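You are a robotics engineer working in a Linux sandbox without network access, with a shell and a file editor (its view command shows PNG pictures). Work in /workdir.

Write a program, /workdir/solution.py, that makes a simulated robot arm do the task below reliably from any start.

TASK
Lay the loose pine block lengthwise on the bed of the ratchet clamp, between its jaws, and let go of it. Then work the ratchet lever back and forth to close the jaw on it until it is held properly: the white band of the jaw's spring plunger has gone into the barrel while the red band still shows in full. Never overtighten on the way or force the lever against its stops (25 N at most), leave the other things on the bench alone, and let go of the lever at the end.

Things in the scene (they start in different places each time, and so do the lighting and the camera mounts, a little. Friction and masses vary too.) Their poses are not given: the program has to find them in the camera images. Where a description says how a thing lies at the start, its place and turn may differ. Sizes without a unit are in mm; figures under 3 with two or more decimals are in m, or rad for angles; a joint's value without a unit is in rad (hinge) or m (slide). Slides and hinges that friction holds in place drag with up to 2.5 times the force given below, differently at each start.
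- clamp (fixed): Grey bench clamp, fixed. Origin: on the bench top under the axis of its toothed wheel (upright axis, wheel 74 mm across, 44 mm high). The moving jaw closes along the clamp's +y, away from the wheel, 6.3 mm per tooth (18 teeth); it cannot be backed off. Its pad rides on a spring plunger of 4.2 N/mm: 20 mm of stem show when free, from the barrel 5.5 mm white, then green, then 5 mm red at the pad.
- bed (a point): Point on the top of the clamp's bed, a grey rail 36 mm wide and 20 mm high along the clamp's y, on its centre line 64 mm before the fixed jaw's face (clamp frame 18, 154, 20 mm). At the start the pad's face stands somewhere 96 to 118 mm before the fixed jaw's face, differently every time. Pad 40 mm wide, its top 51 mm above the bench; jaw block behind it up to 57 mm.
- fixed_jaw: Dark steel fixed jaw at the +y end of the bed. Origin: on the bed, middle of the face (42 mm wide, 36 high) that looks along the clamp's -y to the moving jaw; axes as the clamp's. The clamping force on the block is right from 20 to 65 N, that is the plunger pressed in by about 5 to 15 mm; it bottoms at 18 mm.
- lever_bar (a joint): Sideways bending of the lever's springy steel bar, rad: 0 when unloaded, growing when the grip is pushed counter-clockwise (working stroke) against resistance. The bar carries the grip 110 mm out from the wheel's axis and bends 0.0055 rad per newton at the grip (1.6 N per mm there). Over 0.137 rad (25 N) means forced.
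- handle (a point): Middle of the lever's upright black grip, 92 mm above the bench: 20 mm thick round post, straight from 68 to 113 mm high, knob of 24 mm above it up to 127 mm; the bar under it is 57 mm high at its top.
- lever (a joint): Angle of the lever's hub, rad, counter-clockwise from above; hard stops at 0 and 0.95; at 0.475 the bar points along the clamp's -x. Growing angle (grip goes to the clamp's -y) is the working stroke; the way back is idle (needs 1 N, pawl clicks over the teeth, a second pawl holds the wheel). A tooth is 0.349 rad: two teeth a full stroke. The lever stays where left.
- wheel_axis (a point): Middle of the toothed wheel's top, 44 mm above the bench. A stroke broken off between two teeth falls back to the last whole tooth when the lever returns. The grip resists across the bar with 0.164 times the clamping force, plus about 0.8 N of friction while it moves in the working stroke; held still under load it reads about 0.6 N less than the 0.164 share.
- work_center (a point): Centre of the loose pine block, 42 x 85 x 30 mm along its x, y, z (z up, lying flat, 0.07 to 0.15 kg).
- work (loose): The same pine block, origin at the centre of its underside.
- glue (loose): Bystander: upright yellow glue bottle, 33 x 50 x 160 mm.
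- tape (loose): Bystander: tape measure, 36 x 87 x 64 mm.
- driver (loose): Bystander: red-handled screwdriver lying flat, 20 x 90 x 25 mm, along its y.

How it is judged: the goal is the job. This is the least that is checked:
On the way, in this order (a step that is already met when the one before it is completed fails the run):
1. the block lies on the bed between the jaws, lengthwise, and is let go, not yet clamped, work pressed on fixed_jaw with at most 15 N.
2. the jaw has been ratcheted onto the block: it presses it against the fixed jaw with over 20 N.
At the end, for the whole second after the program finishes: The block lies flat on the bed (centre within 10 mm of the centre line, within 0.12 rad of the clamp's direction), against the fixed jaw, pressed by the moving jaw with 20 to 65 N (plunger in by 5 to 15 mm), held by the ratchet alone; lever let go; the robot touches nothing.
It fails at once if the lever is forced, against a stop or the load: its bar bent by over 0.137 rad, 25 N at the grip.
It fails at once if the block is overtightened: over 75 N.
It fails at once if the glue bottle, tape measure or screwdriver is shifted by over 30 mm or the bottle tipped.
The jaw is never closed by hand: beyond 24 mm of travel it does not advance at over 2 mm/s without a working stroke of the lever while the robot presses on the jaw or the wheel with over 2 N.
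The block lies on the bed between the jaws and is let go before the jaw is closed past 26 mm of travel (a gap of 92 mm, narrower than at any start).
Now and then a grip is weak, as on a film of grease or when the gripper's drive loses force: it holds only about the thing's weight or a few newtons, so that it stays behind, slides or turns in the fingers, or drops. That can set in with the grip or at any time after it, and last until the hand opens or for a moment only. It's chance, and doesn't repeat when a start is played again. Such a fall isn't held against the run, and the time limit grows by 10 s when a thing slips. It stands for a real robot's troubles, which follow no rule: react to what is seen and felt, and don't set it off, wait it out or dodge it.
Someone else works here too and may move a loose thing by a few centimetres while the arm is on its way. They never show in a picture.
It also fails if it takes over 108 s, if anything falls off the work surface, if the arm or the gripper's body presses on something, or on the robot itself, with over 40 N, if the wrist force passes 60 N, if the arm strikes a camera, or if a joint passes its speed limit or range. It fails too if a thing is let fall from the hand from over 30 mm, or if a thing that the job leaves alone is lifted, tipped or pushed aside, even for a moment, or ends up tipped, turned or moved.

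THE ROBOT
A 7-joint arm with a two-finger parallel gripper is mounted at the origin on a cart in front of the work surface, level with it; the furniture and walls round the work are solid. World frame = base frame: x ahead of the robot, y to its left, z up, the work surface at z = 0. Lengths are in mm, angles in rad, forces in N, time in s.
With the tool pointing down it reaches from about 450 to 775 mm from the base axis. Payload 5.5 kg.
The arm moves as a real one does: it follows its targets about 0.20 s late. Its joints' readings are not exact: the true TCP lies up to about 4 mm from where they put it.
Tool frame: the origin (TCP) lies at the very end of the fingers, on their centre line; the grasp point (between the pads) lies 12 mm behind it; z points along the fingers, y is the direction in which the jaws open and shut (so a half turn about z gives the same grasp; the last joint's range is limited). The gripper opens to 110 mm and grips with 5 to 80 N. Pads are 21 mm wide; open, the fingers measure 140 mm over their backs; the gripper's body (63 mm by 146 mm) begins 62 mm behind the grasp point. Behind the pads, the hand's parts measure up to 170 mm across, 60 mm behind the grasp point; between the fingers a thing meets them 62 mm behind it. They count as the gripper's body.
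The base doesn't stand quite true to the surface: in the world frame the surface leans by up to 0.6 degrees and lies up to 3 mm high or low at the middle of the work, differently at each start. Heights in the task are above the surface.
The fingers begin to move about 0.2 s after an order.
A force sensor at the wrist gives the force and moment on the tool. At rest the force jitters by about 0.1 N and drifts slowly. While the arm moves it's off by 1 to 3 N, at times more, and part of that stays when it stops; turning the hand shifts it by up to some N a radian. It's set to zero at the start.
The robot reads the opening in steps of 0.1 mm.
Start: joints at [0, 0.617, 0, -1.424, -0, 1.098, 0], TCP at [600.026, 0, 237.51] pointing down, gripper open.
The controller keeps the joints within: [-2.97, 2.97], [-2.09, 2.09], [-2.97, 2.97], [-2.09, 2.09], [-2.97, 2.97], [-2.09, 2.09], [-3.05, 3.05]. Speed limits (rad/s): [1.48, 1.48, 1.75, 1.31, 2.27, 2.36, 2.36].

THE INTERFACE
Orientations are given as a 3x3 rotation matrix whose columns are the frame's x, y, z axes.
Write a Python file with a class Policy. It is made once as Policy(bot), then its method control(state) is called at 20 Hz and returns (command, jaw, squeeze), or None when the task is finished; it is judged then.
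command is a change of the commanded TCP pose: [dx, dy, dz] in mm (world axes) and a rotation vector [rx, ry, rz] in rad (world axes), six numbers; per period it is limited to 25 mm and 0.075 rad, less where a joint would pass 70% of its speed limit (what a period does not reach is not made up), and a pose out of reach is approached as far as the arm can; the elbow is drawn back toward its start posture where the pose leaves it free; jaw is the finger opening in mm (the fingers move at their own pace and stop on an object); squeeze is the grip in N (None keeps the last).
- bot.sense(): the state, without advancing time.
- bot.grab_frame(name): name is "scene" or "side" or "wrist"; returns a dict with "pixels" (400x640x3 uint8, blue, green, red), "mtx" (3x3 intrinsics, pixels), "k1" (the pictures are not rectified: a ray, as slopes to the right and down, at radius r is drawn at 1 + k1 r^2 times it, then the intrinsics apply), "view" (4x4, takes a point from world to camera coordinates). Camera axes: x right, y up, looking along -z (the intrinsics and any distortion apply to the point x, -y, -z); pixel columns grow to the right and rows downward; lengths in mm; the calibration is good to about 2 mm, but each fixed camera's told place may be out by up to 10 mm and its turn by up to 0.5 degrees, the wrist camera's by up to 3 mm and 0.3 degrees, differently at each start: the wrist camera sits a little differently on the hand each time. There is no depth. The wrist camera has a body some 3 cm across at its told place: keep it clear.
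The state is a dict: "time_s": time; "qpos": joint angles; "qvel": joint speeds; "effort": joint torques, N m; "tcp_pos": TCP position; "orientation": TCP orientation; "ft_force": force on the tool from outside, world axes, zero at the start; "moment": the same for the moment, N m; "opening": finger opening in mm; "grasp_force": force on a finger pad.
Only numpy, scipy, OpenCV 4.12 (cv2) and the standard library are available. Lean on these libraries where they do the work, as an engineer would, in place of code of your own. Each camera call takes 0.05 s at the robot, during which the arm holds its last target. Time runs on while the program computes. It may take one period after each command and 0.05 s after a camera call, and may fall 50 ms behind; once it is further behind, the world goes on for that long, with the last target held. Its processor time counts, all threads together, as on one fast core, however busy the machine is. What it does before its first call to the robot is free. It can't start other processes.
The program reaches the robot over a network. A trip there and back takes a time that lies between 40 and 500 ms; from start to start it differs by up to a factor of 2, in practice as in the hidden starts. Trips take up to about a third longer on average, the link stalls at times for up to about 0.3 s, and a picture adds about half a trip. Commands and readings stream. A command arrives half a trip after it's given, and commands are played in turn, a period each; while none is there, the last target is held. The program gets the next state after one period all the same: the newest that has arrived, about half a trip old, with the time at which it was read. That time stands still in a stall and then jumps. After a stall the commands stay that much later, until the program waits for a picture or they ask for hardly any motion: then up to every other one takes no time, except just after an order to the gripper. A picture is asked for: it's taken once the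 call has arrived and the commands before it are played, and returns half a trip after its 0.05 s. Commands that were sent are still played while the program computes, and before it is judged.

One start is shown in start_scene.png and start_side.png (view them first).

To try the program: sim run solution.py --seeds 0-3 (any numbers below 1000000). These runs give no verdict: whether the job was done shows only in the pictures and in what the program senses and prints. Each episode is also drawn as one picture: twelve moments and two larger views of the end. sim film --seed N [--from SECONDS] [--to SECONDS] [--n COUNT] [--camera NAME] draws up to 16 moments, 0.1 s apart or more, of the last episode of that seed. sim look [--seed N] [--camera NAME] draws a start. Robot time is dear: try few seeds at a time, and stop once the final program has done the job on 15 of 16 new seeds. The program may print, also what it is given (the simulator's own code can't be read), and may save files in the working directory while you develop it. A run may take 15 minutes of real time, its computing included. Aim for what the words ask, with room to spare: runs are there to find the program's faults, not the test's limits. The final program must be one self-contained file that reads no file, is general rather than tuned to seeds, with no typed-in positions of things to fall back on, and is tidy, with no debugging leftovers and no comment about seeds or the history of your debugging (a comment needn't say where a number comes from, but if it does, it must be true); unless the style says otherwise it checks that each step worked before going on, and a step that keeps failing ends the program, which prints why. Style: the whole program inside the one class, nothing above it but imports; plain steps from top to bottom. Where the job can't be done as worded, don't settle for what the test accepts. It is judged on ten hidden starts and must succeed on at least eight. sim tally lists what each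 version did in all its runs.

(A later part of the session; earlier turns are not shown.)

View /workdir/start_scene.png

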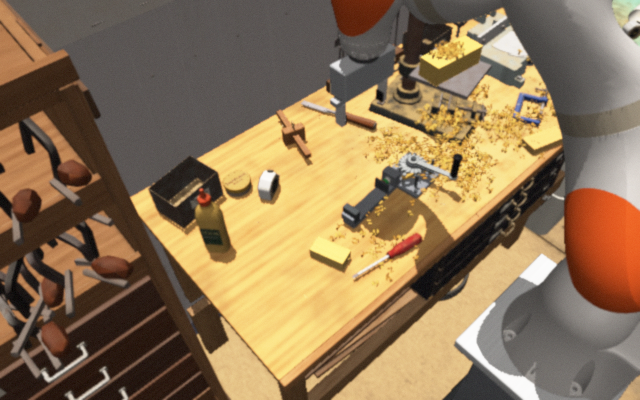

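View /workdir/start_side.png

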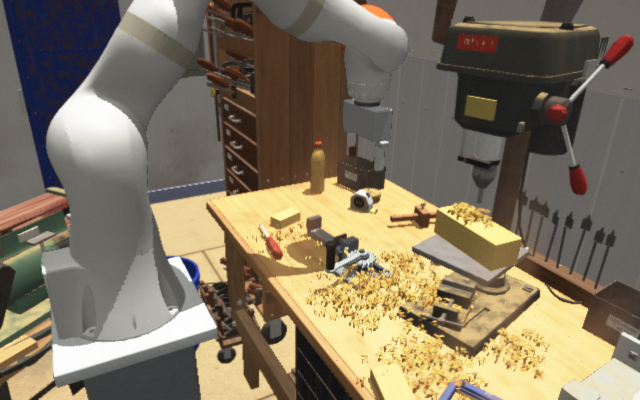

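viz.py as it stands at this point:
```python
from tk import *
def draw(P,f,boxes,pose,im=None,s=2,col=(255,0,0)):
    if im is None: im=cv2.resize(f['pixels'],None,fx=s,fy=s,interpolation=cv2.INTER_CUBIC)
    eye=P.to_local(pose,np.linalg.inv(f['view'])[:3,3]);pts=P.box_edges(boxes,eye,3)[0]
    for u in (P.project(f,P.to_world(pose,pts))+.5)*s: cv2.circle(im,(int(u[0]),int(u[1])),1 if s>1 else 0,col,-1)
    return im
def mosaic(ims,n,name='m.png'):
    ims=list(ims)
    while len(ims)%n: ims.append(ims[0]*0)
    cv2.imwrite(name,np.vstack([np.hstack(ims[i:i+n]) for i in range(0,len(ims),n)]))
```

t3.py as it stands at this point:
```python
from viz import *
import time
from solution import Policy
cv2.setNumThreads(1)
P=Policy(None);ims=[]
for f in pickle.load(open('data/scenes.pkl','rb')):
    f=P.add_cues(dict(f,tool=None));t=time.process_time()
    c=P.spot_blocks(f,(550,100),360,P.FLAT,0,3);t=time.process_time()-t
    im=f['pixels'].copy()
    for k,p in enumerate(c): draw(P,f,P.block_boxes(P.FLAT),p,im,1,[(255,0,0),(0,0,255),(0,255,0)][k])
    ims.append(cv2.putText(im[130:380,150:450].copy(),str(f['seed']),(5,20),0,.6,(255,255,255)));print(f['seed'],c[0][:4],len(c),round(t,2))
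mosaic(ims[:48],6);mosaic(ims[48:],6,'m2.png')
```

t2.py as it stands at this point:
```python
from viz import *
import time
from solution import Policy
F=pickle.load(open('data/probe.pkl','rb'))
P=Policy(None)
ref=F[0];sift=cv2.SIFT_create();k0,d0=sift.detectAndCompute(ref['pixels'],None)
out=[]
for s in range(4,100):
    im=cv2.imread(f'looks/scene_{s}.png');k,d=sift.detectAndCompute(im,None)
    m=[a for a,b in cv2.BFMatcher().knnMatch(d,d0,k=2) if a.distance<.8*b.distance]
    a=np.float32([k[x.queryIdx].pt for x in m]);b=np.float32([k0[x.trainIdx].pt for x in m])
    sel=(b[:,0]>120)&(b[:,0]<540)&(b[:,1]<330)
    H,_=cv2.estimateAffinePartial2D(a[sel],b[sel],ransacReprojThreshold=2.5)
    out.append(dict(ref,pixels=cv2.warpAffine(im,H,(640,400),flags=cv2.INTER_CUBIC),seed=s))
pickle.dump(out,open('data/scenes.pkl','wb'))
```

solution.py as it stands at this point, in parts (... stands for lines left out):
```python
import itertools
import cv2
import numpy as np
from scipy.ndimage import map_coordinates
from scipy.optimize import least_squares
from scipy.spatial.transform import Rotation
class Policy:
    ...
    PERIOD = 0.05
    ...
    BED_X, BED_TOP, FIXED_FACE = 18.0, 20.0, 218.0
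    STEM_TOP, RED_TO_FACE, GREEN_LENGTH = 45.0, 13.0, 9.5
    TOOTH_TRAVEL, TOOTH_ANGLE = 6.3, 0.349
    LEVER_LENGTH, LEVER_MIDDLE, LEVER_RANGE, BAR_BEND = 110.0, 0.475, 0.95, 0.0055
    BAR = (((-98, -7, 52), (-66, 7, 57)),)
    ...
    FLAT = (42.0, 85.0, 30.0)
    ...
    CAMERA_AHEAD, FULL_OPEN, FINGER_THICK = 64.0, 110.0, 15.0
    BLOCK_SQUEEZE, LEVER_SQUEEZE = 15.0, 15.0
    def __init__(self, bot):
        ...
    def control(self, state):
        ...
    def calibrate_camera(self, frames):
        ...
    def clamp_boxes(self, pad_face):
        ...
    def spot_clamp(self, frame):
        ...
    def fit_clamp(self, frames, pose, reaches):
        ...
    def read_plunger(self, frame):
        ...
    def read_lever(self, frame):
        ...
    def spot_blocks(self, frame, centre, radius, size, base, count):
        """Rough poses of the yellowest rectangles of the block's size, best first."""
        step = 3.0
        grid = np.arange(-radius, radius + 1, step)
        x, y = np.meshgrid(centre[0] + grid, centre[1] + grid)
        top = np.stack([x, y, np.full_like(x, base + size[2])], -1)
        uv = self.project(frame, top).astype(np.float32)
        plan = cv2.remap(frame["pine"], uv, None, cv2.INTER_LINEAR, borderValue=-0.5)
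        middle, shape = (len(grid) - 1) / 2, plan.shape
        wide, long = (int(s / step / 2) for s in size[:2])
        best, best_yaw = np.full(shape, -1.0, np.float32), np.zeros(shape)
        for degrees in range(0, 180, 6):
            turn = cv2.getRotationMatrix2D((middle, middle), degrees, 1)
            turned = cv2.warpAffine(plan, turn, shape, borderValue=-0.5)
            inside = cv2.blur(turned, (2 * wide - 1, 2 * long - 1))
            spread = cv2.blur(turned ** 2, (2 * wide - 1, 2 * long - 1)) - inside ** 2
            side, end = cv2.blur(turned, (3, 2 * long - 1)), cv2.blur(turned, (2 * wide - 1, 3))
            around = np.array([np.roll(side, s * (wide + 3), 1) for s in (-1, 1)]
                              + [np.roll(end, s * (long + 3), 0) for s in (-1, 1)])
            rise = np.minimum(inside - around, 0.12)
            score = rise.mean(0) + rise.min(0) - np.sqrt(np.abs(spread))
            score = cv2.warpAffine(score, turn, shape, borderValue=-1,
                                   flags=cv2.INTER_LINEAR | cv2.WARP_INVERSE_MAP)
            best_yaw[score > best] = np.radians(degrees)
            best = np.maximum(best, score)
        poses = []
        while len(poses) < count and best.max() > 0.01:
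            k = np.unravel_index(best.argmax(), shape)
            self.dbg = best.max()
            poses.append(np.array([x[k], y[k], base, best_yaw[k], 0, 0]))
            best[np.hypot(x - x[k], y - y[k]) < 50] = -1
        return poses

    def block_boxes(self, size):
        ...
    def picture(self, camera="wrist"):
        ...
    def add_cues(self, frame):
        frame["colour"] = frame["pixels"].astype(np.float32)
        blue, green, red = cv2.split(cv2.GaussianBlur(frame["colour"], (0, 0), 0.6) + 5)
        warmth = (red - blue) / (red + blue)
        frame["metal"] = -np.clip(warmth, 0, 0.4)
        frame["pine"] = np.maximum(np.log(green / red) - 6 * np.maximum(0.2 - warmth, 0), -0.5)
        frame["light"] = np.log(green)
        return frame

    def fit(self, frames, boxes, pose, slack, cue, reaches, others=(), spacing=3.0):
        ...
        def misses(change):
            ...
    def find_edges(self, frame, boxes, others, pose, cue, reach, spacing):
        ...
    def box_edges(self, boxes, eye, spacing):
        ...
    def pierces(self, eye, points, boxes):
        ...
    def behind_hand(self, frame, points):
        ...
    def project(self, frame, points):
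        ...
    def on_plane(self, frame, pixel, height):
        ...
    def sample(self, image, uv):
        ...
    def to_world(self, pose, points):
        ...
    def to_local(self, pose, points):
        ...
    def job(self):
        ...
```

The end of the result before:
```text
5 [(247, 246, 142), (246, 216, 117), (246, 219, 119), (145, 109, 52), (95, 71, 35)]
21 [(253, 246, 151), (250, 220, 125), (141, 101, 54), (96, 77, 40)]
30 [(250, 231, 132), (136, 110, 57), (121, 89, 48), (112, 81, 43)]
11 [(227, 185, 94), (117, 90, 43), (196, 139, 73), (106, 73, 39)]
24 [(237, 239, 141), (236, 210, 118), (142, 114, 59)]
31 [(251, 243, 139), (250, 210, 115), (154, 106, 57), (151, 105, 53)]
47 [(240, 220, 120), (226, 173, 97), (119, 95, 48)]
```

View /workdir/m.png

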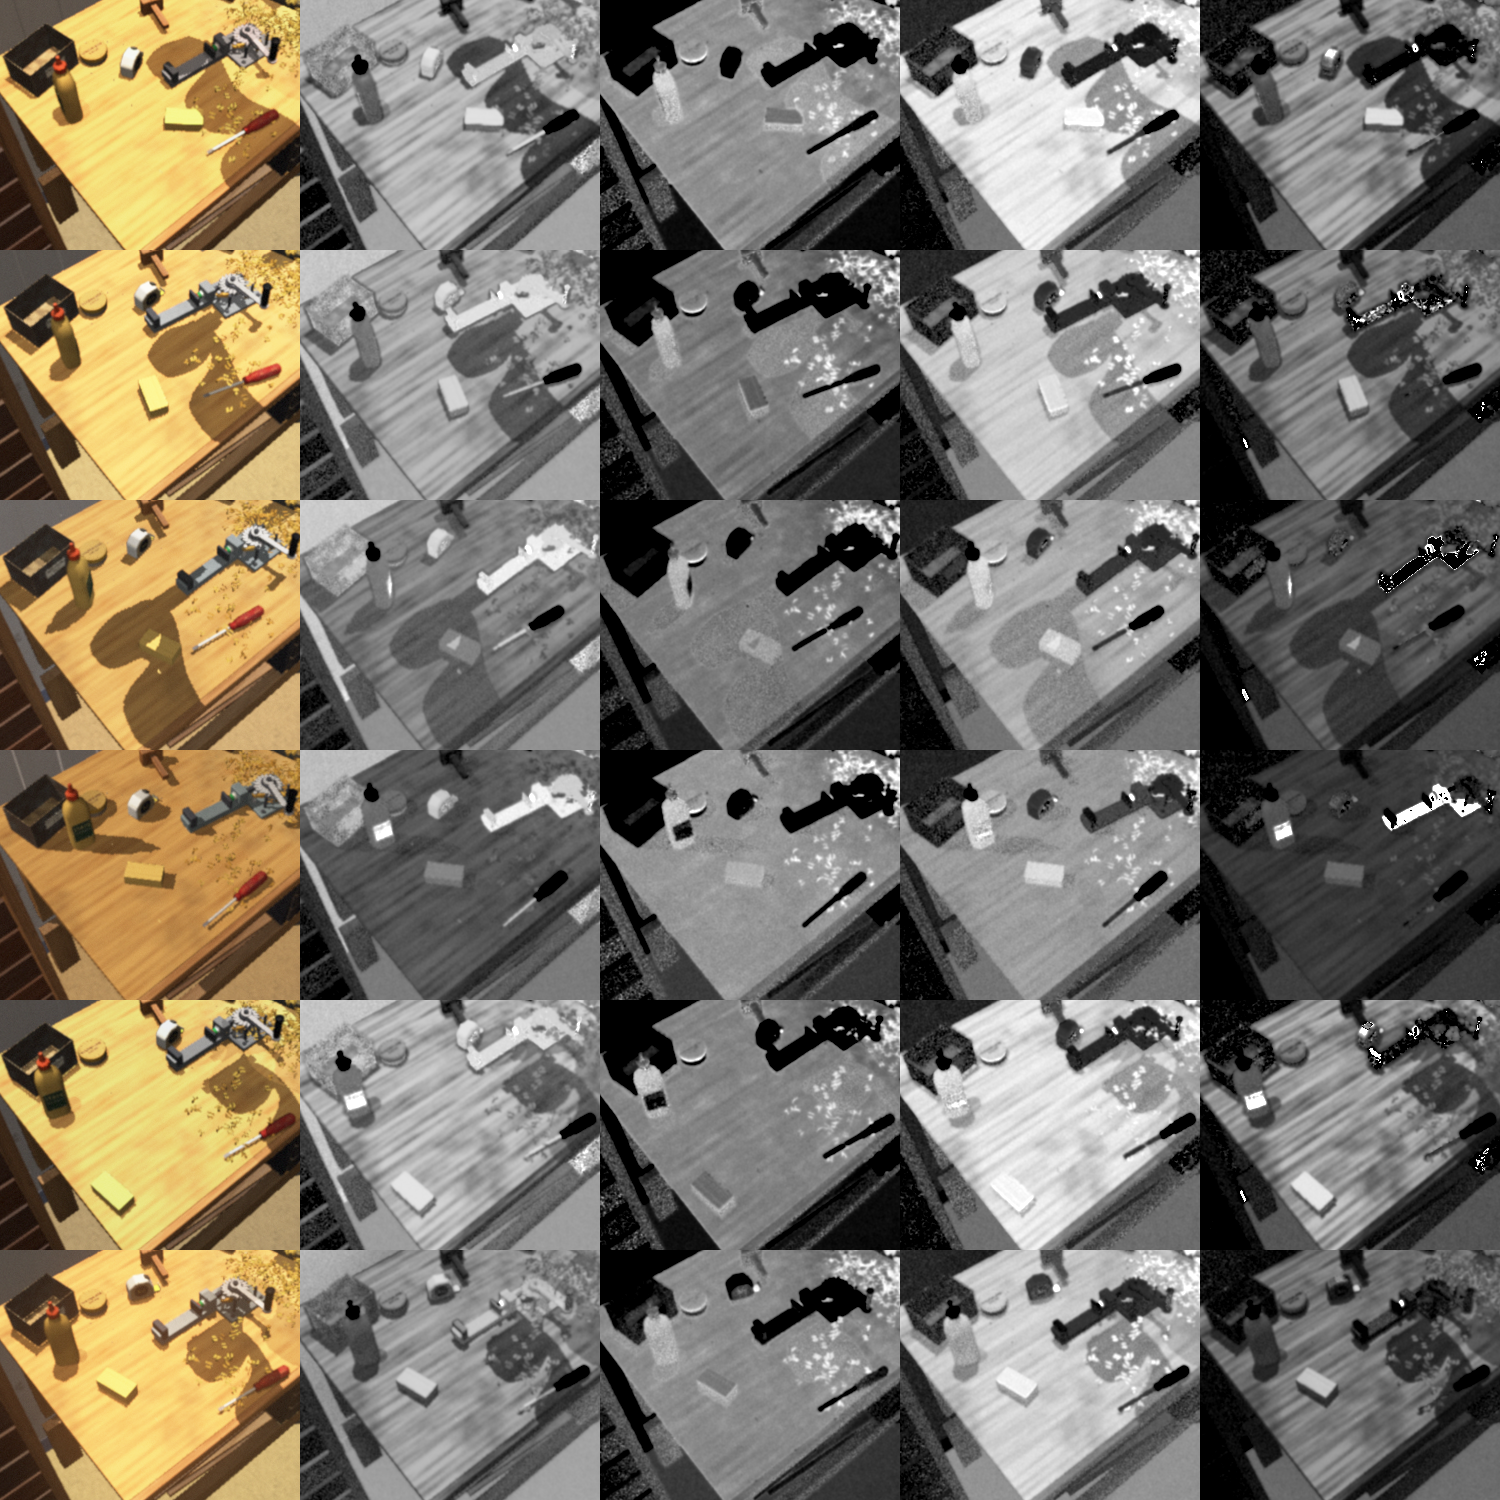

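```bash
cd /workdir; python3 - <<'E'
s=open('solution.py').read()
s=s.replace("""        middle, shape = (len(grid) - 1) / 2, plan.shape
""","""        bench = np.where(plan > -0.45, plan, np.percentile(plan[plan > -0.45], 20))
        middle, shape = (len(grid) - 1) / 2, plan.shape
""")
s=s.replace("""            side, end = cv2.blur(turned, (3""","""            turned = cv2.warpAffine(bench, turn, shape)
            side, end = cv2.blur(turned, (3""")
s=s.replace("""        poses = []
        while len""","""        best[np.abs(np.hypot(x, y) - 610) > 200] = -1
        poses = []
        while len""")
s=s.replace("""            self.dbg = best.max()
""","""            self.dbg.append(round(float(best.max()),3))
""")
open('solution.py','w').write(s)
E
cat > t3.py <<'E'
from viz import *
import time
from solution import Policy
cv2.setNumThreads(1)
P=Policy(None);ims=[]
for f in pickle.load(open('data/scenes.pkl','rb')):
    f=P.add_cues(dict(f,tool=None));t=time.process_time();P.dbg=[]
    c=P.spot_blocks(f,(550,150),360,P.FLAT,0,3)
    r=[P.fit([f],P.block_boxes(P.FLAT),p,(8,8,0,.2,0,0),'pine',(3,2)) for p in c];t=time.process_time()-t
    im=f['pixels'].copy()
    for k,(p,m) in enumerate(r): draw(P,f,P.block_boxes(P.FLAT),p,im,1,[(255,0,0),(0,0,255),(0,255,0)][k])
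    b,g,rr=cv2.split(f['colour']);m=((rr>2.2*g)&(rr>110)).astype(np.uint8)
    n,_,st,ce=cv2.connectedComponentsWithStats(m);caps=[(P.on_plane(f,q,148)[:2].round(),int(a)) for q,a in zip(ce[1:],st[1:,4]) if a>15]
    caps=[(q,a) for q,a in caps if 550<q[0]<850 and 250<q[1]<500]
    ims.append(cv2.putText(im[130:380,150:450].copy(),str(f['seed']),(5,20),0,.6,(255,255,255)));print(f['seed'],c[0][[0,1,3]] if c else None,P.dbg,[round(float(m),2) for p,m in r],round(t,2),caps,[round(np.linalg.norm(q-c[0][:2])) for q,a in caps] if c else '')
mosaic(ims[:48],6);mosaic(ims[48:],6,'m2.png')
E
python3 t3.py
```

View /workdir/m2.png

```text
4 [466.    258.      2.827] [0.224, 0.139, 0.13] [0.71, 0.47, 0.48] 0.25 [(array([751., 343.]), 101)] [297]
5 [499.    204.      2.409] [0.18, 0.147, 0.135] [0.68, 0.59, 0.49] 0.18 [(array([708., 374.]), 105)] [269]
6 [526.    366.      1.885] [0.224, 0.134, 0.118] [0.65, 0.35, 0.45] 0.2 [(array([721., 355.]), 120)] [195]
7 [484.   369.     1.99] [0.224, 0.099, 0.095] [0.56, 0.41, 0.5] 0.22 [(array([748., 339.]), 93)] [266]
8 [562.    315.      0.419] [0.223, 0.133, 0.111] [0.58, 0.33, 0.41] 0.32 [(array([722., 319.]), 120)] [160]
9 [616.    270.      2.618] [0.226, 0.112, 0.092] [0.91, 0.49, 0.41] 0.26 [(array([674., 386.]), 99)] [130]
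10 [442.    390.      1.257] [0.224, 0.092, 0.078] [0.79, 0.49, 0.17] 0.25 [(array([706., 368.]), 113)] [265]
11 [544.    285.      2.304] [0.155, 0.072, 0.065] [0.86, 0.41, 0.31] 0.19 [(array([749., 323.]), 69)] [208]
12 [406.    384.      0.733] [0.222, 0.089, 0.059] [0.81, 0.45, 0.43] 0.19 [(array([721., 384.]), 70)] [315]
13 [562.    282.      0.524] [0.21, 0.083, 0.06] [0.89, 0.51, 0.45] 0.17 [(array([758., 348.]), 81)] [207]
14 [469.    399.      1.466] [0.219, 0.078, 0.056] [0.93, 0.43, 0.47] 0.19 [(array([707., 327.]), 97)] [249]
15 [442.    378.      1.571] [0.225, 0.117, 0.116] [0.57, 0.47, 0.5] 0.18 [(array([721., 350.]), 90)] [280]
16 [409.    357.      1.676] [0.223, 0.113, 0.11] [0.57, 0.49, 0.47] 0.18 [(array([721., 383.]), 85)] [313]
17 [553. 291.   0.] [0.221, 0.1, 0.089] [0.76, 0.51, 0.42] 0.17 [(array([761., 331.]), 122)] [212]
18 [445. 303.   0.] [0.223, 0.106, 0.086] [0.56, 0.51, 0.46] 0.19 [(array([705., 322.]), 120)] [261]
19 [508.    369.      0.733] [0.208, 0.084, 0.073] [0.72, 0.44, 0.53] 0.18 [(array([683., 344.]), 86)] [177]
20 [586.    201.      1.257] [0.185, 0.073, 0.064] [0.88, 0.48, 0.43] 0.18 [] []
21 [493.    294.      1.047] [0.2, 0.147, 0.121] [0.76, 0.49, 0.46] 0.17 [(array([718., 374.]), 91)] [239]
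22 [565.    387.      0.942] [0.221, 0.108, 0.086] [0.78, 0.47, 0.41] 0.18 [(array([723., 316.]), 102)] [173]
23 [541.    429.      1.885] [0.226, 0.13, 0.123] [0.89, 0.55, 0.33] 0.17 [(array([760., 324.]), 115)] [243]
24 [460.    435.      1.676] [0.188, 0.162, 0.13] [0.7, 0.45, 0.49] 0.17 [(array([738., 397.]), 77)] [281]
25 [403.    291.      1.571] [0.223, 0.071, 0.063] [0.89, 0.52, 0.43] 0.22 [(array([678., 309.]), 46)] [276]
26 [472.    330.      2.094] [0.226, 0.103, 0.078] [0.75, 0.53, 0.38] 0.2 [(array([758., 331.]), 115)] [286]
27 [649.   237.     1.99] [0.208, 0.123, 0.106] [0.79, 0.41, 0.47] 0.16 [(array([690., 343.]), 94)] [114]
28 [544.    432.      1.152] [0.224, 0.101, 0.087] [0.91, 0.46, 0.47] 0.16 [(array([695., 384.]), 73)] [158]
29 [466.    294.      2.513] [0.219, 0.097, 0.075] [0.7, 0.54, 0.38] 0.17 [(array([735., 399.]), 130)] [289]
30 [475.    294.      1.885] [0.119, 0.102, 0.083] [0.91, 0.49, 0.44] 0.17 [(array([721., 332.]), 84)] [249]
31 [565.    345.      1.885] [0.19, 0.11, 0.087] [0.57, 0.39, 0.46] 0.17 [(array([727., 381.]), 71)] [166]
32 [472.    345.      0.733] [0.226, 0.123, 0.12] [0.79, 0.41, 0.45] 0.17 [(array([740., 395.]), 83)] [273]
33 [586.   399.     1.78] [0.211, 0.097, 0.072] [0.77, 0.47, 0.4] 0.17 [(array([729., 364.]), 72)] [147]
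34 [514.    246.      1.257] [0.221, 0.118, 0.08] [0.59, 0.46, 0.4] 0.16 [(array([709., 364.]), 112)] [228]
35 [502.    210.      1.885] [0.222, 0.077, 0.069] [0.83, 0.57, 0.45] 0.17 [(array([727., 355.]), 124)] [268]
36 [418.    336.      2.409] [0.221, 0.116, 0.115] [0.8, 0.53, 0.51] 0.18 [(array([721., 346.]), 88)] [303]
37 [562.    243.      1.571] [0.226, 0.092, 0.072] [0.57, 0.47, 0.6] 0.18 [(array([739., 355.]), 87)] [209]
38 [496.    246.      1.676] [0.223, 0.116, 0.114] [0.57, 0.47, 0.49] 0.17 [(array([757., 331.]), 78)] [274]
39 [421.    336.      0.419] [0.22, 0.101, 0.078] [0.6, 0.51, 0.34] 0.16 [(array([721., 386.]), 98)] [304]
40 [493.   375.     1.78] [0.221, 0.103, 0.086] [0.58, 0.41, 0.45] 0.17 [(array([734., 357.]), 86)] [242]
41 [454.    417.      1.257] [0.218, 0.078, 0.071] [0.82, 0.4, 0.35] 0.16 [(array([695., 394.]), 86)] [242]
42 [412.    339.      0.209] [0.224, 0.108, 0.096] [0.75, 0.52, 0.52] 0.16 [(array([679., 389.]), 88)] [272]
43 [412.    273.      1.571] [0.219, 0.111, 0.089] [0.63, 0.48, 0.51] 0.18 [(array([719., 317.]), 77)] [310]
44 [520.    390.      1.676] [0.22, 0.092, 0.074] [0.86, 0.45, 0.43] 0.17 [(array([740., 332.]), 76)] [228]
45 [418.    426.      1.361] [0.222, 0.085, 0.071] [0.83, 0.45, 0.46] 0.17 [(array([708., 327.]), 102)] [306]
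46 [427.    360.      1.466] [0.219, 0.103, 0.073] [0.61, 0.46, 0.5] 0.17 [(array([707., 341.]), 84)] [281]
47 [595.    369.      0.733] [0.224, 0.086, 0.064] [0.65, 0.49, 0.43] 0.16 [(array([727., 351.]), 81)] [133]
48 [613.    261.      2.723] [0.219, 0.124, 0.097] [0.91, 0.47, 0.51] 0.16 [(array([714., 310.]), 16)] [112]
49 [451.    192.      0.942] [0.218, 0.11, 0.094] [0.82, 0.52, 0.53] 0.16 [(array([712., 323.]), 87)] [292]
50 [472.    411.      0.942] [0.22, 0.096, 0.091] [0.79, 0.39, 0.47] 0.16 [(array([714., 336.]), 99)] [253]
51 [490.    327.      2.513] [0.218, 0.111, 0.108] [0.75, 0.55, 0.45] 0.15 [(array([726., 339.]), 106)] [236]
52 [517.    321.      2.618] [0.137, 0.087, 0.083] [0.99, 0.49, 0.51] 0.18 [(array([715., 389.]), 127)] [209]
53 [418.    258.      2.723] [0.222, 0.1, 0.073] [0.81, 0.53, 0.51] 0.16 [(array([718., 398.]), 96)] [331]
54 [400.    222.      2.827] [0.219, 0.095, 0.074] [0.69, 0.43, 0.58] 0.16 [(array([721., 346.]), 87)] [344]
55 [451.    420.      2.723] [0.223, 0.103, 0.102] [0.74, 0.37, 0.47] 0.26 [(array([690., 362.]), 88)] [246]
56 [586.    390.      2.304] [0.213, 0.09, 0.078] [0.89, 0.45, 0.43] 0.24 [(array([753., 328.]), 127)] [178]
57 [541.   204.     1.78] [0.225, 0.085, 0.069] [0.58, 0.47, 0.36] 0.22 [(array([758., 350.]), 99)] [262]
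58 [496.    279.      0.314] [0.2, 0.08, 0.061] [0.91, 0.57, 0.36] 0.25 [(array([734., 371.]), 117)] [255]
59 [577.    417.      2.409] [0.222, 0.095, 0.075] [0.67, 0.51, 0.58] 0.22 [(array([722., 396.]), 85)] [147]
60 [523.    357.      1.047] [0.221, 0.088, 0.073] [0.86, 0.49, 0.36] 0.22 [(array([734., 346.]), 103)] [211]
61 [400.    423.      0.314] [0.226, 0.113, 0.087] [0.62, 0.38, 0.35] 0.26 [(array([725., 338.]), 60)] [336]
62 [586.    351.      1.361] [0.224, 0.115, 0.103] [0.8, 0.54, 0.5] 0.27 [(array([721., 362.]), 115)] [135]
63 [532.    393.      2.827] [0.222, 0.1, 0.087] [0.87, 0.43, 0.47] 0.25 [(array([725., 400.]), 126)] [193]
64 [469.    399.      0.628] [0.23, 0.123, 0.111] [0.62, 0.51, 0.45] 0.27 [(array([734., 355.]), 80)] [269]
65 [ 688.    -168.       0.419] [0.083, 0.078, 0.048] [0.46, 0.81, 0.35] 0.25 [(array([739., 327.]), 52)] [498]
66 [481.    423.      2.932] [0.222, 0.11, 0.092] [0.73, 0.41, 0.4] 0.27 [(array([691., 402.]), 120)] [211]
67 [517.   291.     1.99] [0.172, 0.077, 0.07] [0.87, 0.31, 0.35] 0.29 [(array([728., 339.]), 83)] [216]
68 [454.    264.      0.838] [0.214, 0.093, 0.085] [0.98, 0.46, 0.47] 0.25 [(array([719., 334.]), 97)] [274]
69 [577.    366.      1.571] [0.221, 0.107, 0.095] [0.59, 0.48, 0.41] 0.25 [(array([718., 326.]), 99)] [147]
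70 [532.    375.      1.466] [0.158, 0.077, 0.072] [0.94, 0.47, 0.36] 0.24 [(array([727., 347.]), 140)] [197]
71 [574.    300.      2.304] [0.218, 0.088, 0.076] [0.87, 0.57, 0.49] 0.24 [(array([746., 305.]), 75)] [172]
72 [496.    243.      2.094] [0.206, 0.102, 0.098] [0.75, 0.51, 0.44] 0.24 [(array([686., 334.]), 79)] [211]
73 [442.    405.      1.885] [0.18, 0.082, 0.067] [0.77, 0.44, 0.36] 0.24 [(array([725., 337.]), 64)] [291]
74 [523.    300.      1.047] [0.086, 0.068, 0.068] [0.92, 0.43, 0.54] 0.26 [(array([729., 368.]), 137)] [217]
75 [481.    261.      2.513] [0.218, 0.098, 0.088] [0.83, 0.42, 0.55] 0.25 [(array([758., 328.]), 79)] [285]
76 [724.    126.      2.618] [0.11, 0.103, 0.086] [0.35, 0.97, 0.43] 0.25 [(array([708., 352.]), 95)] [227]
77 [ 787. -189.    0.] [0.105, 0.102, 0.098] [0.38, 0.45, 0.34] 0.26 [(array([698., 376.]), 132)] [572]
78 [475.    423.      1.466] [0.225, 0.093, 0.073] [0.79, 0.5, 0.49] 0.24 [(array([737., 386.]), 66)] [265]
79 [472.    405.      2.409] [0.182, 0.08, 0.07] [0.97, 0.45, 0.49] 0.19 [(array([715., 397.]), 130)] [243]
80 [523.    237.      2.199] [0.195, 0.118, 0.084] [0.71, 0.43, 0.39] 0.17 [(array([729., 324.]), 94)] [224]
81 [583.    273.      0.942] [0.206, 0.084, 0.068] [0.8, 0.41, 0.44] 0.17 [(array([696., 306.]), 102)] [118]
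82 [469.    396.      0.733] [0.223, 0.111, 0.101] [0.73, 0.51, 0.45] 0.17 [(array([757., 354.]), 73)] [291]
83 [490.    255.      3.037] [0.225, 0.109, 0.108] [0.61, 0.49, 0.45] 0.16 [(array([757., 323.]), 82)] [276]
84 [559.   330.     1.99] [0.221, 0.12, 0.078] [0.77, 0.5, 0.55] 0.16 [(array([717., 380.]), 72)] [166]
85 [619.   312.     1.78] [0.225, 0.101, 0.078] [0.69, 0.47, 0.43] 0.16 [(array([736., 330.]), 64)] [118]
86 [397.   417.     1.99] [0.163, 0.1, 0.082] [0.95, 0.33, 0.47] 0.17 [(array([721., 357.]), 139)] [330]
87 [424.    378.      2.304] [0.216, 0.136, 0.085] [0.91, 0.49, 0.4] 0.16 [(array([707., 365.]), 147)] [283]
88 [529.    213.      2.723] [0.222, 0.098, 0.074] [0.81, 0.45, 0.47] 0.16 [(array([712., 350.]), 88)] [229]
89 [496.    396.      0.419] [0.225, 0.096, 0.09] [0.81, 0.47, 0.41] 0.16 [(array([709., 369.]), 97)] [215]
90 [403.    228.      0.105] [0.16, 0.095, 0.077] [0.97, 0.41, 0.46] 0.18 [(array([700., 290.]), 104)] [303]
91 [505.    270.      0.628] [0.218, 0.08, 0.08] [0.82, 0.39, 0.36] 0.16 [(array([724., 364.]), 98)] [238]
92 [475.    402.      2.932] [0.221, 0.094, 0.069] [0.71, 0.41, 0.27] 0.17 [(array([738., 346.]), 101)] [269]
93 [433.    345.      1.885] [0.225, 0.114, 0.111] [0.59, 0.52, 0.43] 0.16 [(array([732., 348.]), 113)] [299]
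94 [403.    411.      2.618] [0.225, 0.101, 0.08] [0.92, 0.44, 0.39] 0.16 [(array([701., 348.]), 140)] [305]
95 [499.    279.      2.094] [0.224, 0.113, 0.096] [0.64, 0.48, 0.39] 0.17 [(array([774., 335.]), 93)] [281]
96 [523.    252.      0.733] [0.21, 0.088, 0.057] [0.91, 0.47, 0.54] 0.17 [(array([748., 369.]), 66)] [254]
97 [451.    411.      2.618] [0.159, 0.068, 0.066] [0.95, 0.47, 0.49] 0.18 [(array([691., 374.]), 68)] [243]
98 [412.    420.      3.037] [0.22, 0.102, 0.092] [0.71, 0.3, 0.47] 0.15 [(array([695., 387.]), 83)] [285]
99 [454.    243.      0.733] [0.189, 0.122, 0.122] [0.81, 0.45, 0.49] 0.16 [(array([748., 381.]), 90)] [325]
```

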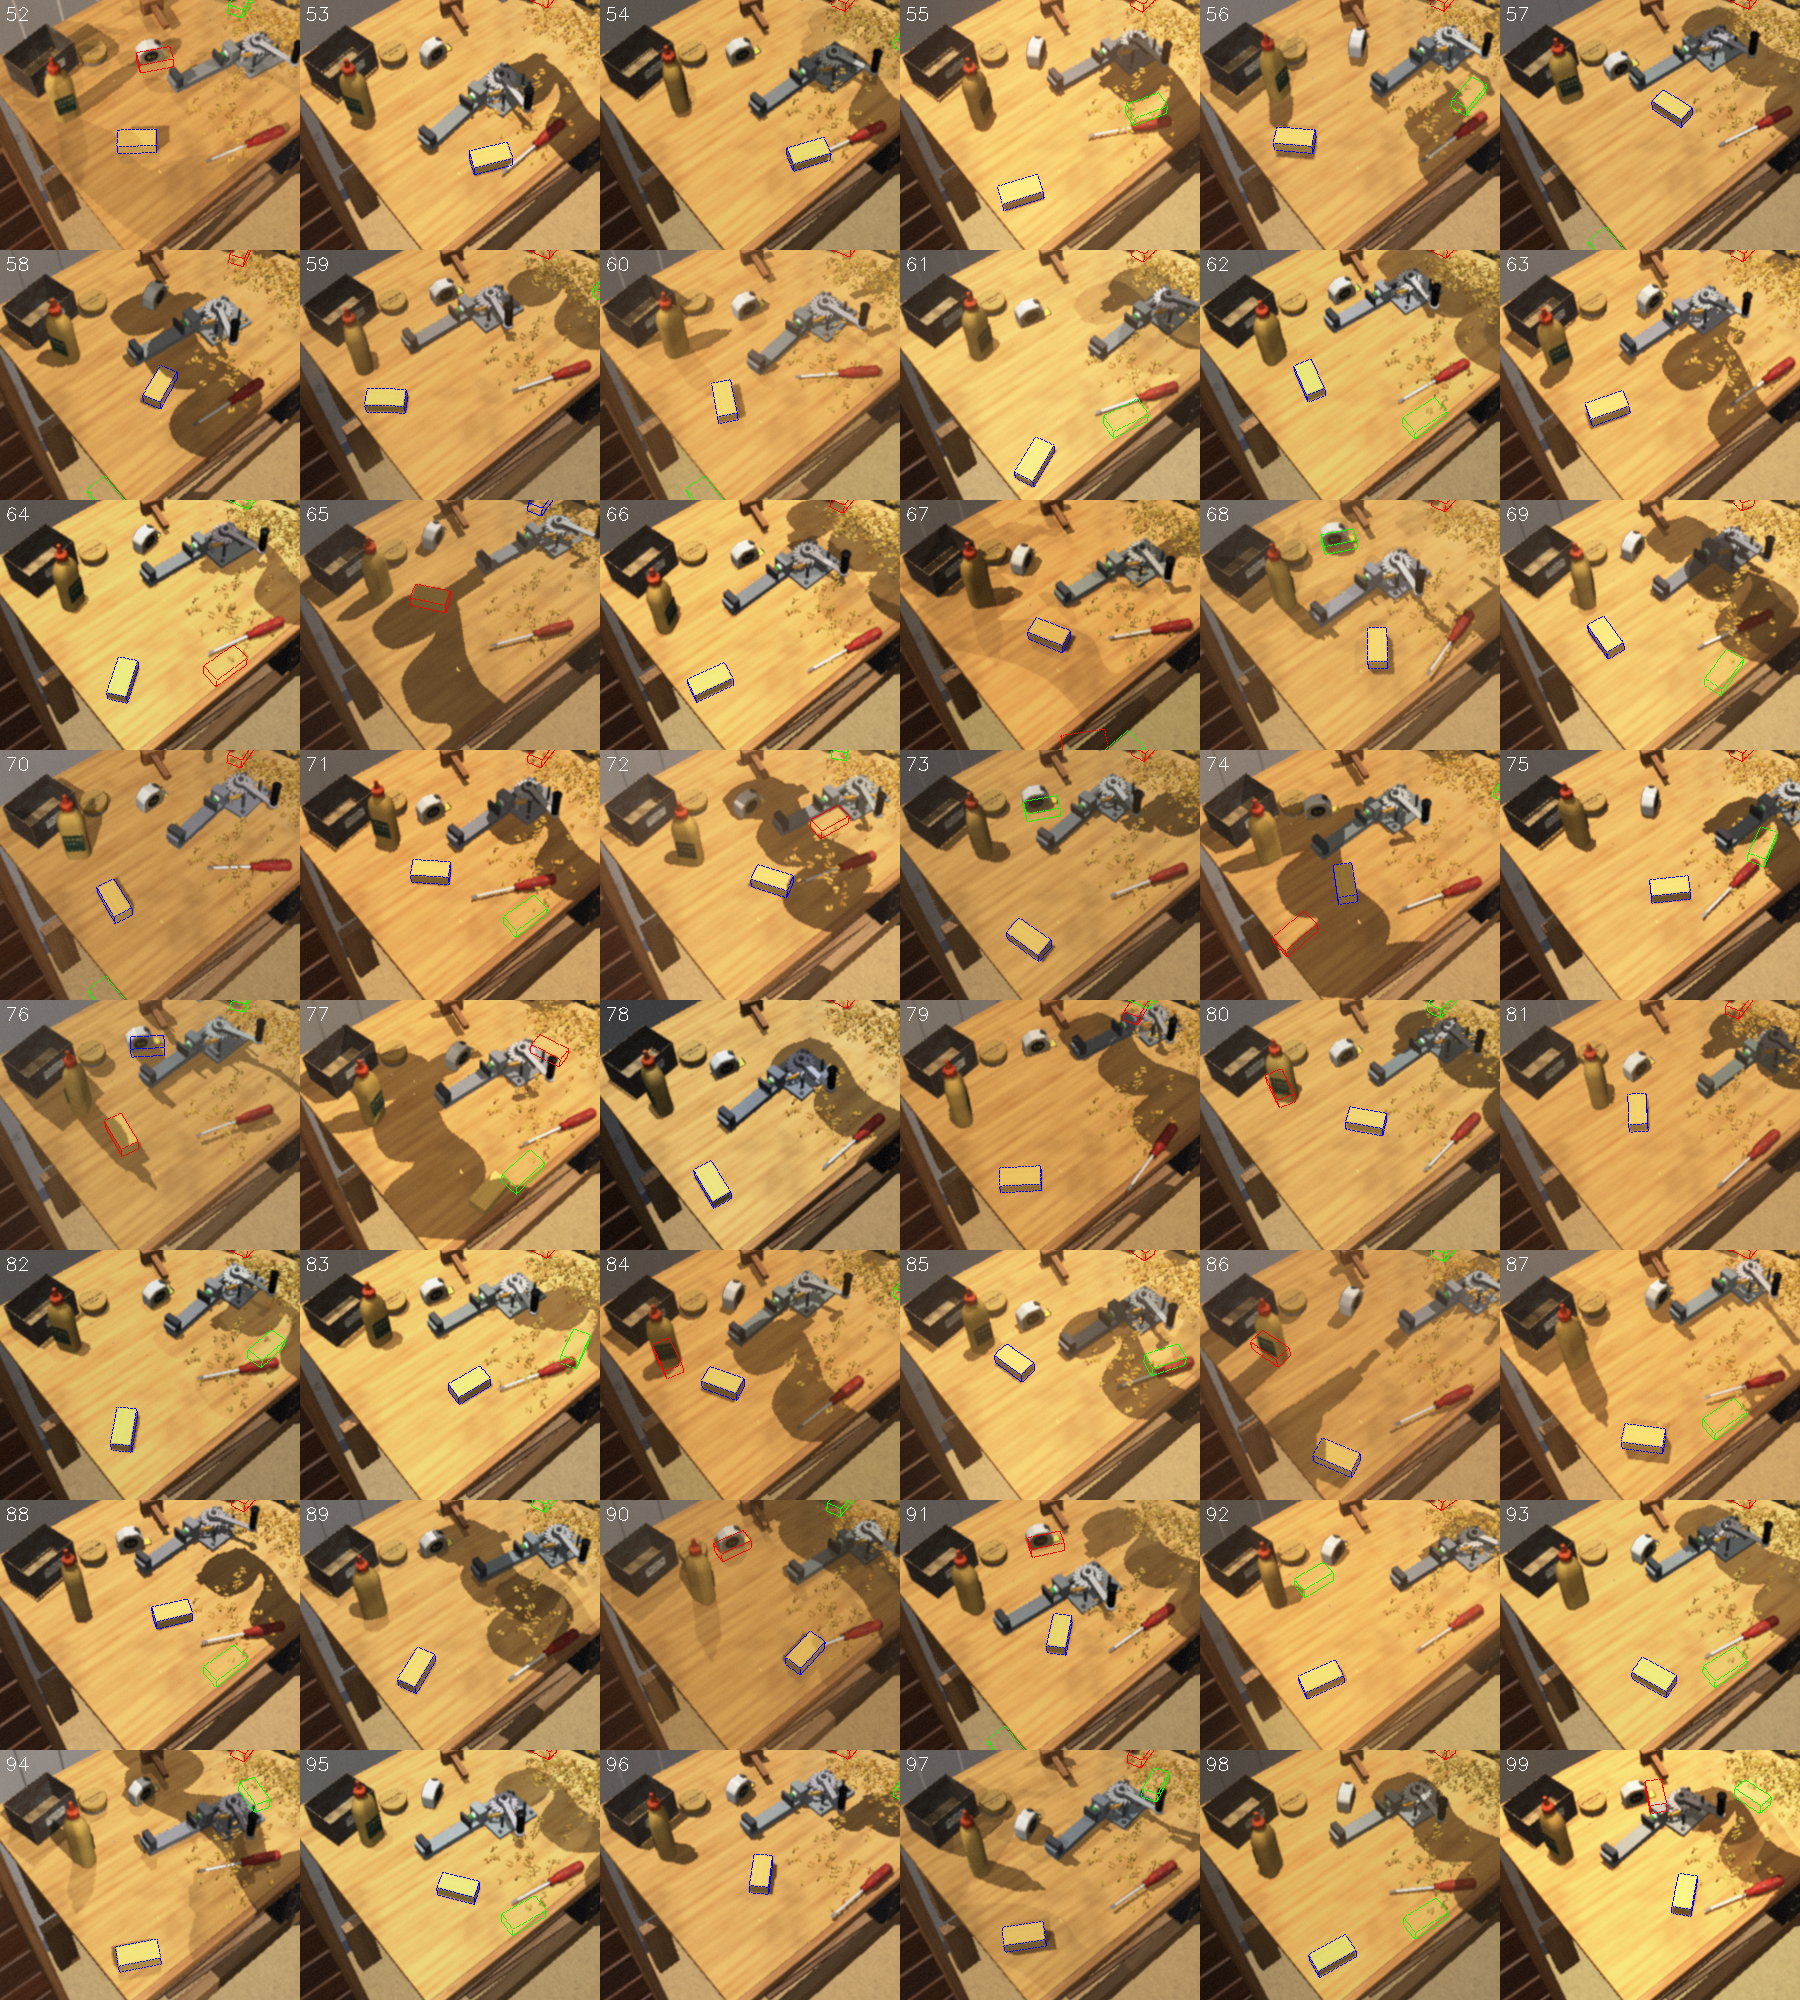

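```bash
cd /workdir; python3 - <<'E'
s=open('solution.py').read()
s=s.replace("""        frame["pine"] = np.maximum(np.log(green / red) - 6 * np.maximum(0.2 - warmth, 0), -0.5)
""","""        # Red clips in strong light, so yellowness is taken against wood of the same brightness.
        yellow = np.log(green / red)
        wood = (warmth > 0.25) & (red > 60)
        reds, yellows = red[wood][::5], yellow[wood][::5]
        lit = np.percentile(reds, 90)
        usual = [np.median(yellows[reds > 0.9 * lit]), np.median(yellows[reds < 0.8 * lit])]
        yellow -= np.interp(red, (0.6 * lit, lit), usual[::-1]).astype(np.float32)
        frame["pine"] = np.maximum(yellow - 6 * np.maximum(0.22 - warmth, 0), -0.2)
""")
s=s.replace("""        bench = np.where(plan > -0.45, plan, np.percentile(plan[plan > -0.45], 20))
""","""        bench = np.maximum(plan, -0.02)
""").replace("borderValue=-0.5","borderValue=-0.2")
open('solution.py','w').write(s)
E
python3 t3.py | awk '{print}' | sed 's/\[(array.*//' | awk 'NR%3==0 || /^(5|30|65|74|76|77|52) /'; python3 -c "
from viz import *
from solution import Policy
P=Policy(None)
for f in pickle.load(open('data/scenes.pkl','rb'))[::4]:
    b,g,r=cv2.split(f['pixels'].astype(np.float32));m=((r>2*g)&(r>70)).astype(np.uint8)
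    n,L,st,ce=cv2.connectedComponentsWithStats(m)
    print(f['seed'],[(tuple(P.on_plane(f,ce[i],148)[:2].astype(int).tolist()),int(st[i,4]),f['pixels'][L==i].mean(0).astype(int).tolist()) for i in range(1,n) if st[i,4]>15 and 380<np.linalg.norm(P.on_plane(f,ce[i],148)[:2])<950 and 0<P.on_plane(f,ce[i],148)[1]<520])
F=pickle.load(open('data/probe.pkl','rb'))
mosaic([cv2.resize(F[i]['pixels'],None,fx=2.5,fy=2.5) for i in (0,1)],1)
"
```

View /workdir/m.png

```text
5 [496.    210.      2.199] [0.151, 0.076, 0.064] [0.89, 0.52, 0.69] 0.18 
6 [520.    369.      1.885] [0.23, 0.066, 0.061] [0.98, 0.49, 0.45] 0.16 
9 [610.    276.      2.827] [0.149, 0.069, 0.061] [0.99, 0.57, 0.41] 0.18 
12 [406.    384.      0.733] [0.223, 0.088, 0.058] [0.87, 0.38, 0.5] 0.19 
15 [439.    381.      1.571] [0.226, 0.085, 0.074] [0.8, 0.42, 0.6] 0.19 
18 [442. 306.   0.] [0.217, 0.142, 0.082] [0.85, 0.48, 0.63] 0.17 
21 [487.    303.      1.152] [0.148, 0.057, 0.052] [0.92, 0.55, 0.43] 0.19 
24 [454.    438.      1.676] [0.155, 0.072, 0.055] [0.95, 0.55, 0.4] 0.18 
27 [643.   243.     1.99] [0.13, 0.065, 0.053] [0.96, 0.45, 0.63] 0.21 
30 [472.    294.      1.885] [0.108, 0.065, 0.065] [0.95, 0.51, 0.4] 0.17 
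33 [583.   399.     1.78] [0.224, 0.07, 0.059] [0.89, 0.34, 0.39] 0.19 
36 [415.    336.      2.409] [0.223, 0.107, 0.094] [0.99, 0.37, 0.46] 0.18 
39 [421.    336.      0.419] [0.225, 0.107, 0.064] [0.73, 0.34, 0.51] 0.16 
42 [409.    342.      0.105] [0.233, 0.085, 0.073] [0.93, 0.4, 0.32] 0.15 
45 [412.    429.      1.361] [0.169, 0.073, 0.067] [0.87, 0.45, 0.34] 0.18 
48 [613.    261.      2.723] [0.221, 0.125, 0.086] [0.95, 0.36, 0.38] 0.15 
51 [487.    327.      2.513] [0.222, 0.114, 0.079] [0.95, 0.15, 0.55] 0.17 
52 [517.    321.      2.618] [0.094, 0.088, 0.064] [0.97, 0.35, 0.45] 0.2 
54 [397.    225.      2.827] [0.226, 0.107, 0.086] [0.92, 0.36, 0.42] 0.16 
57 [538.   210.     1.78] [0.192, 0.083, 0.081] [0.96, 0.31, 0.36] 0.17 
60 [520.    357.      1.047] [0.212, 0.098, 0.084] [0.95, 0.34, 0.37] 0.27 
63 [523. 396.   0.] [0.148, 0.055, 0.052] [0.84, 0.46, 0.48] 0.27 
65 [619.    267.      1.885] [0.105, 0.097, 0.056] [0.58, 0.52, 0.3] 0.26 
66 [478.    423.      2.827] [0.221, 0.094, 0.08] [0.9, 0.35, 0.43] 0.3 
69 [571.    366.      1.571] [0.199, 0.057, 0.057] [0.97, 0.63, 0.48] 0.27 
72 [679.    345.      1.571] [0.134, 0.127, 0.066] [0.56, 0.93, 0.45] 0.16 
74 [520.    300.      1.047] [0.099, 0.077, 0.057] [0.93, 0.5, 0.27] 0.18 
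75 [475.    267.      2.513] [0.163, 0.061, 0.06] [1.0, 0.43, 0.4] 0.19 
76 [721.    132.      2.723] [0.105, 0.087, 0.059] [0.43, 0.97, 0.47] 0.19 
77 [349.    321.      0.209] [0.124, 0.078, 0.069] [0.93, 0.49, 0.31] 0.17 
78 [472.    423.      1.466] [0.226, 0.065, 0.042] [0.9, 0.47, 0.22] 0.17 
81 [577.    273.      1.047] [0.142, 0.073, 0.073] [1.0, 0.29, 0.33] 0.15 
84 [559.   333.     1.99] [0.219, 0.129, 0.098] [0.89, 0.41, 0.33] 0.16 
87 [418.    381.      2.304] [0.196, 0.062, 0.055] [0.91, 0.45, 0.48] 0.16 
90 [748.    153.      3.037] [0.145, 0.119, 0.07] [0.45, 0.97, 0.45] 0.15 
93 [430.    348.      1.885] [0.232, 0.099, 0.098] [0.95, 0.41, 0.1] 0.15 
96 [517.    255.      0.733] [0.144, 0.068, 0.055] [0.99, 0.51, 0.33] 0.15 
99 [448.    246.      0.628] [0.172, 0.111, 0.085] [0.99, 0.46, 0.37] 0.15 
4 [((750, 342), 147, [37, 67, 158]), ((341, 181), 349, [47, 67, 168])]
8 [((721, 318), 133, [39, 74, 178])]
12 [((722, 382), 118, [31, 55, 138])]
16 [((720, 383), 152, [30, 53, 142])]
20 [((756, 323), 123, [20, 36, 92])]
24 [((741, 396), 146, [32, 57, 147])]
28 [((697, 382), 131, [34, 60, 138])]
32 [((740, 394), 142, [35, 63, 158])]
36 [((722, 344), 173, [29, 52, 141])]
40 [((735, 356), 168, [31, 54, 139])]
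44 [((740, 331), 158, [25, 46, 126]), ((366, 161), 332, [25, 33, 97])]
48 [((712, 308), 35, [42, 76, 166])]
52 [((714, 387), 162, [31, 57, 155])]
56 [((753, 327), 152, [29, 52, 138])]
60 [((734, 345), 131, [38, 67, 156])]
64 [((735, 354), 162, [32, 57, 147])]
68 [((719, 333), 133, [34, 59, 136])]
72 [((687, 334), 122, [46, 80, 179])]
76 [((708, 350), 138, [33, 56, 129]), ((351, 149), 303, [42, 57, 133])]
80 [((727, 324), 125, [36, 64, 152])]
84 [((717, 380), 147, [28, 51, 128])]
88 [((713, 349), 166, [31, 52, 133])]
92 [((737, 345), 154, [34, 61, 148])]
96 [((749, 364), 159, [28, 49, 127])]
```

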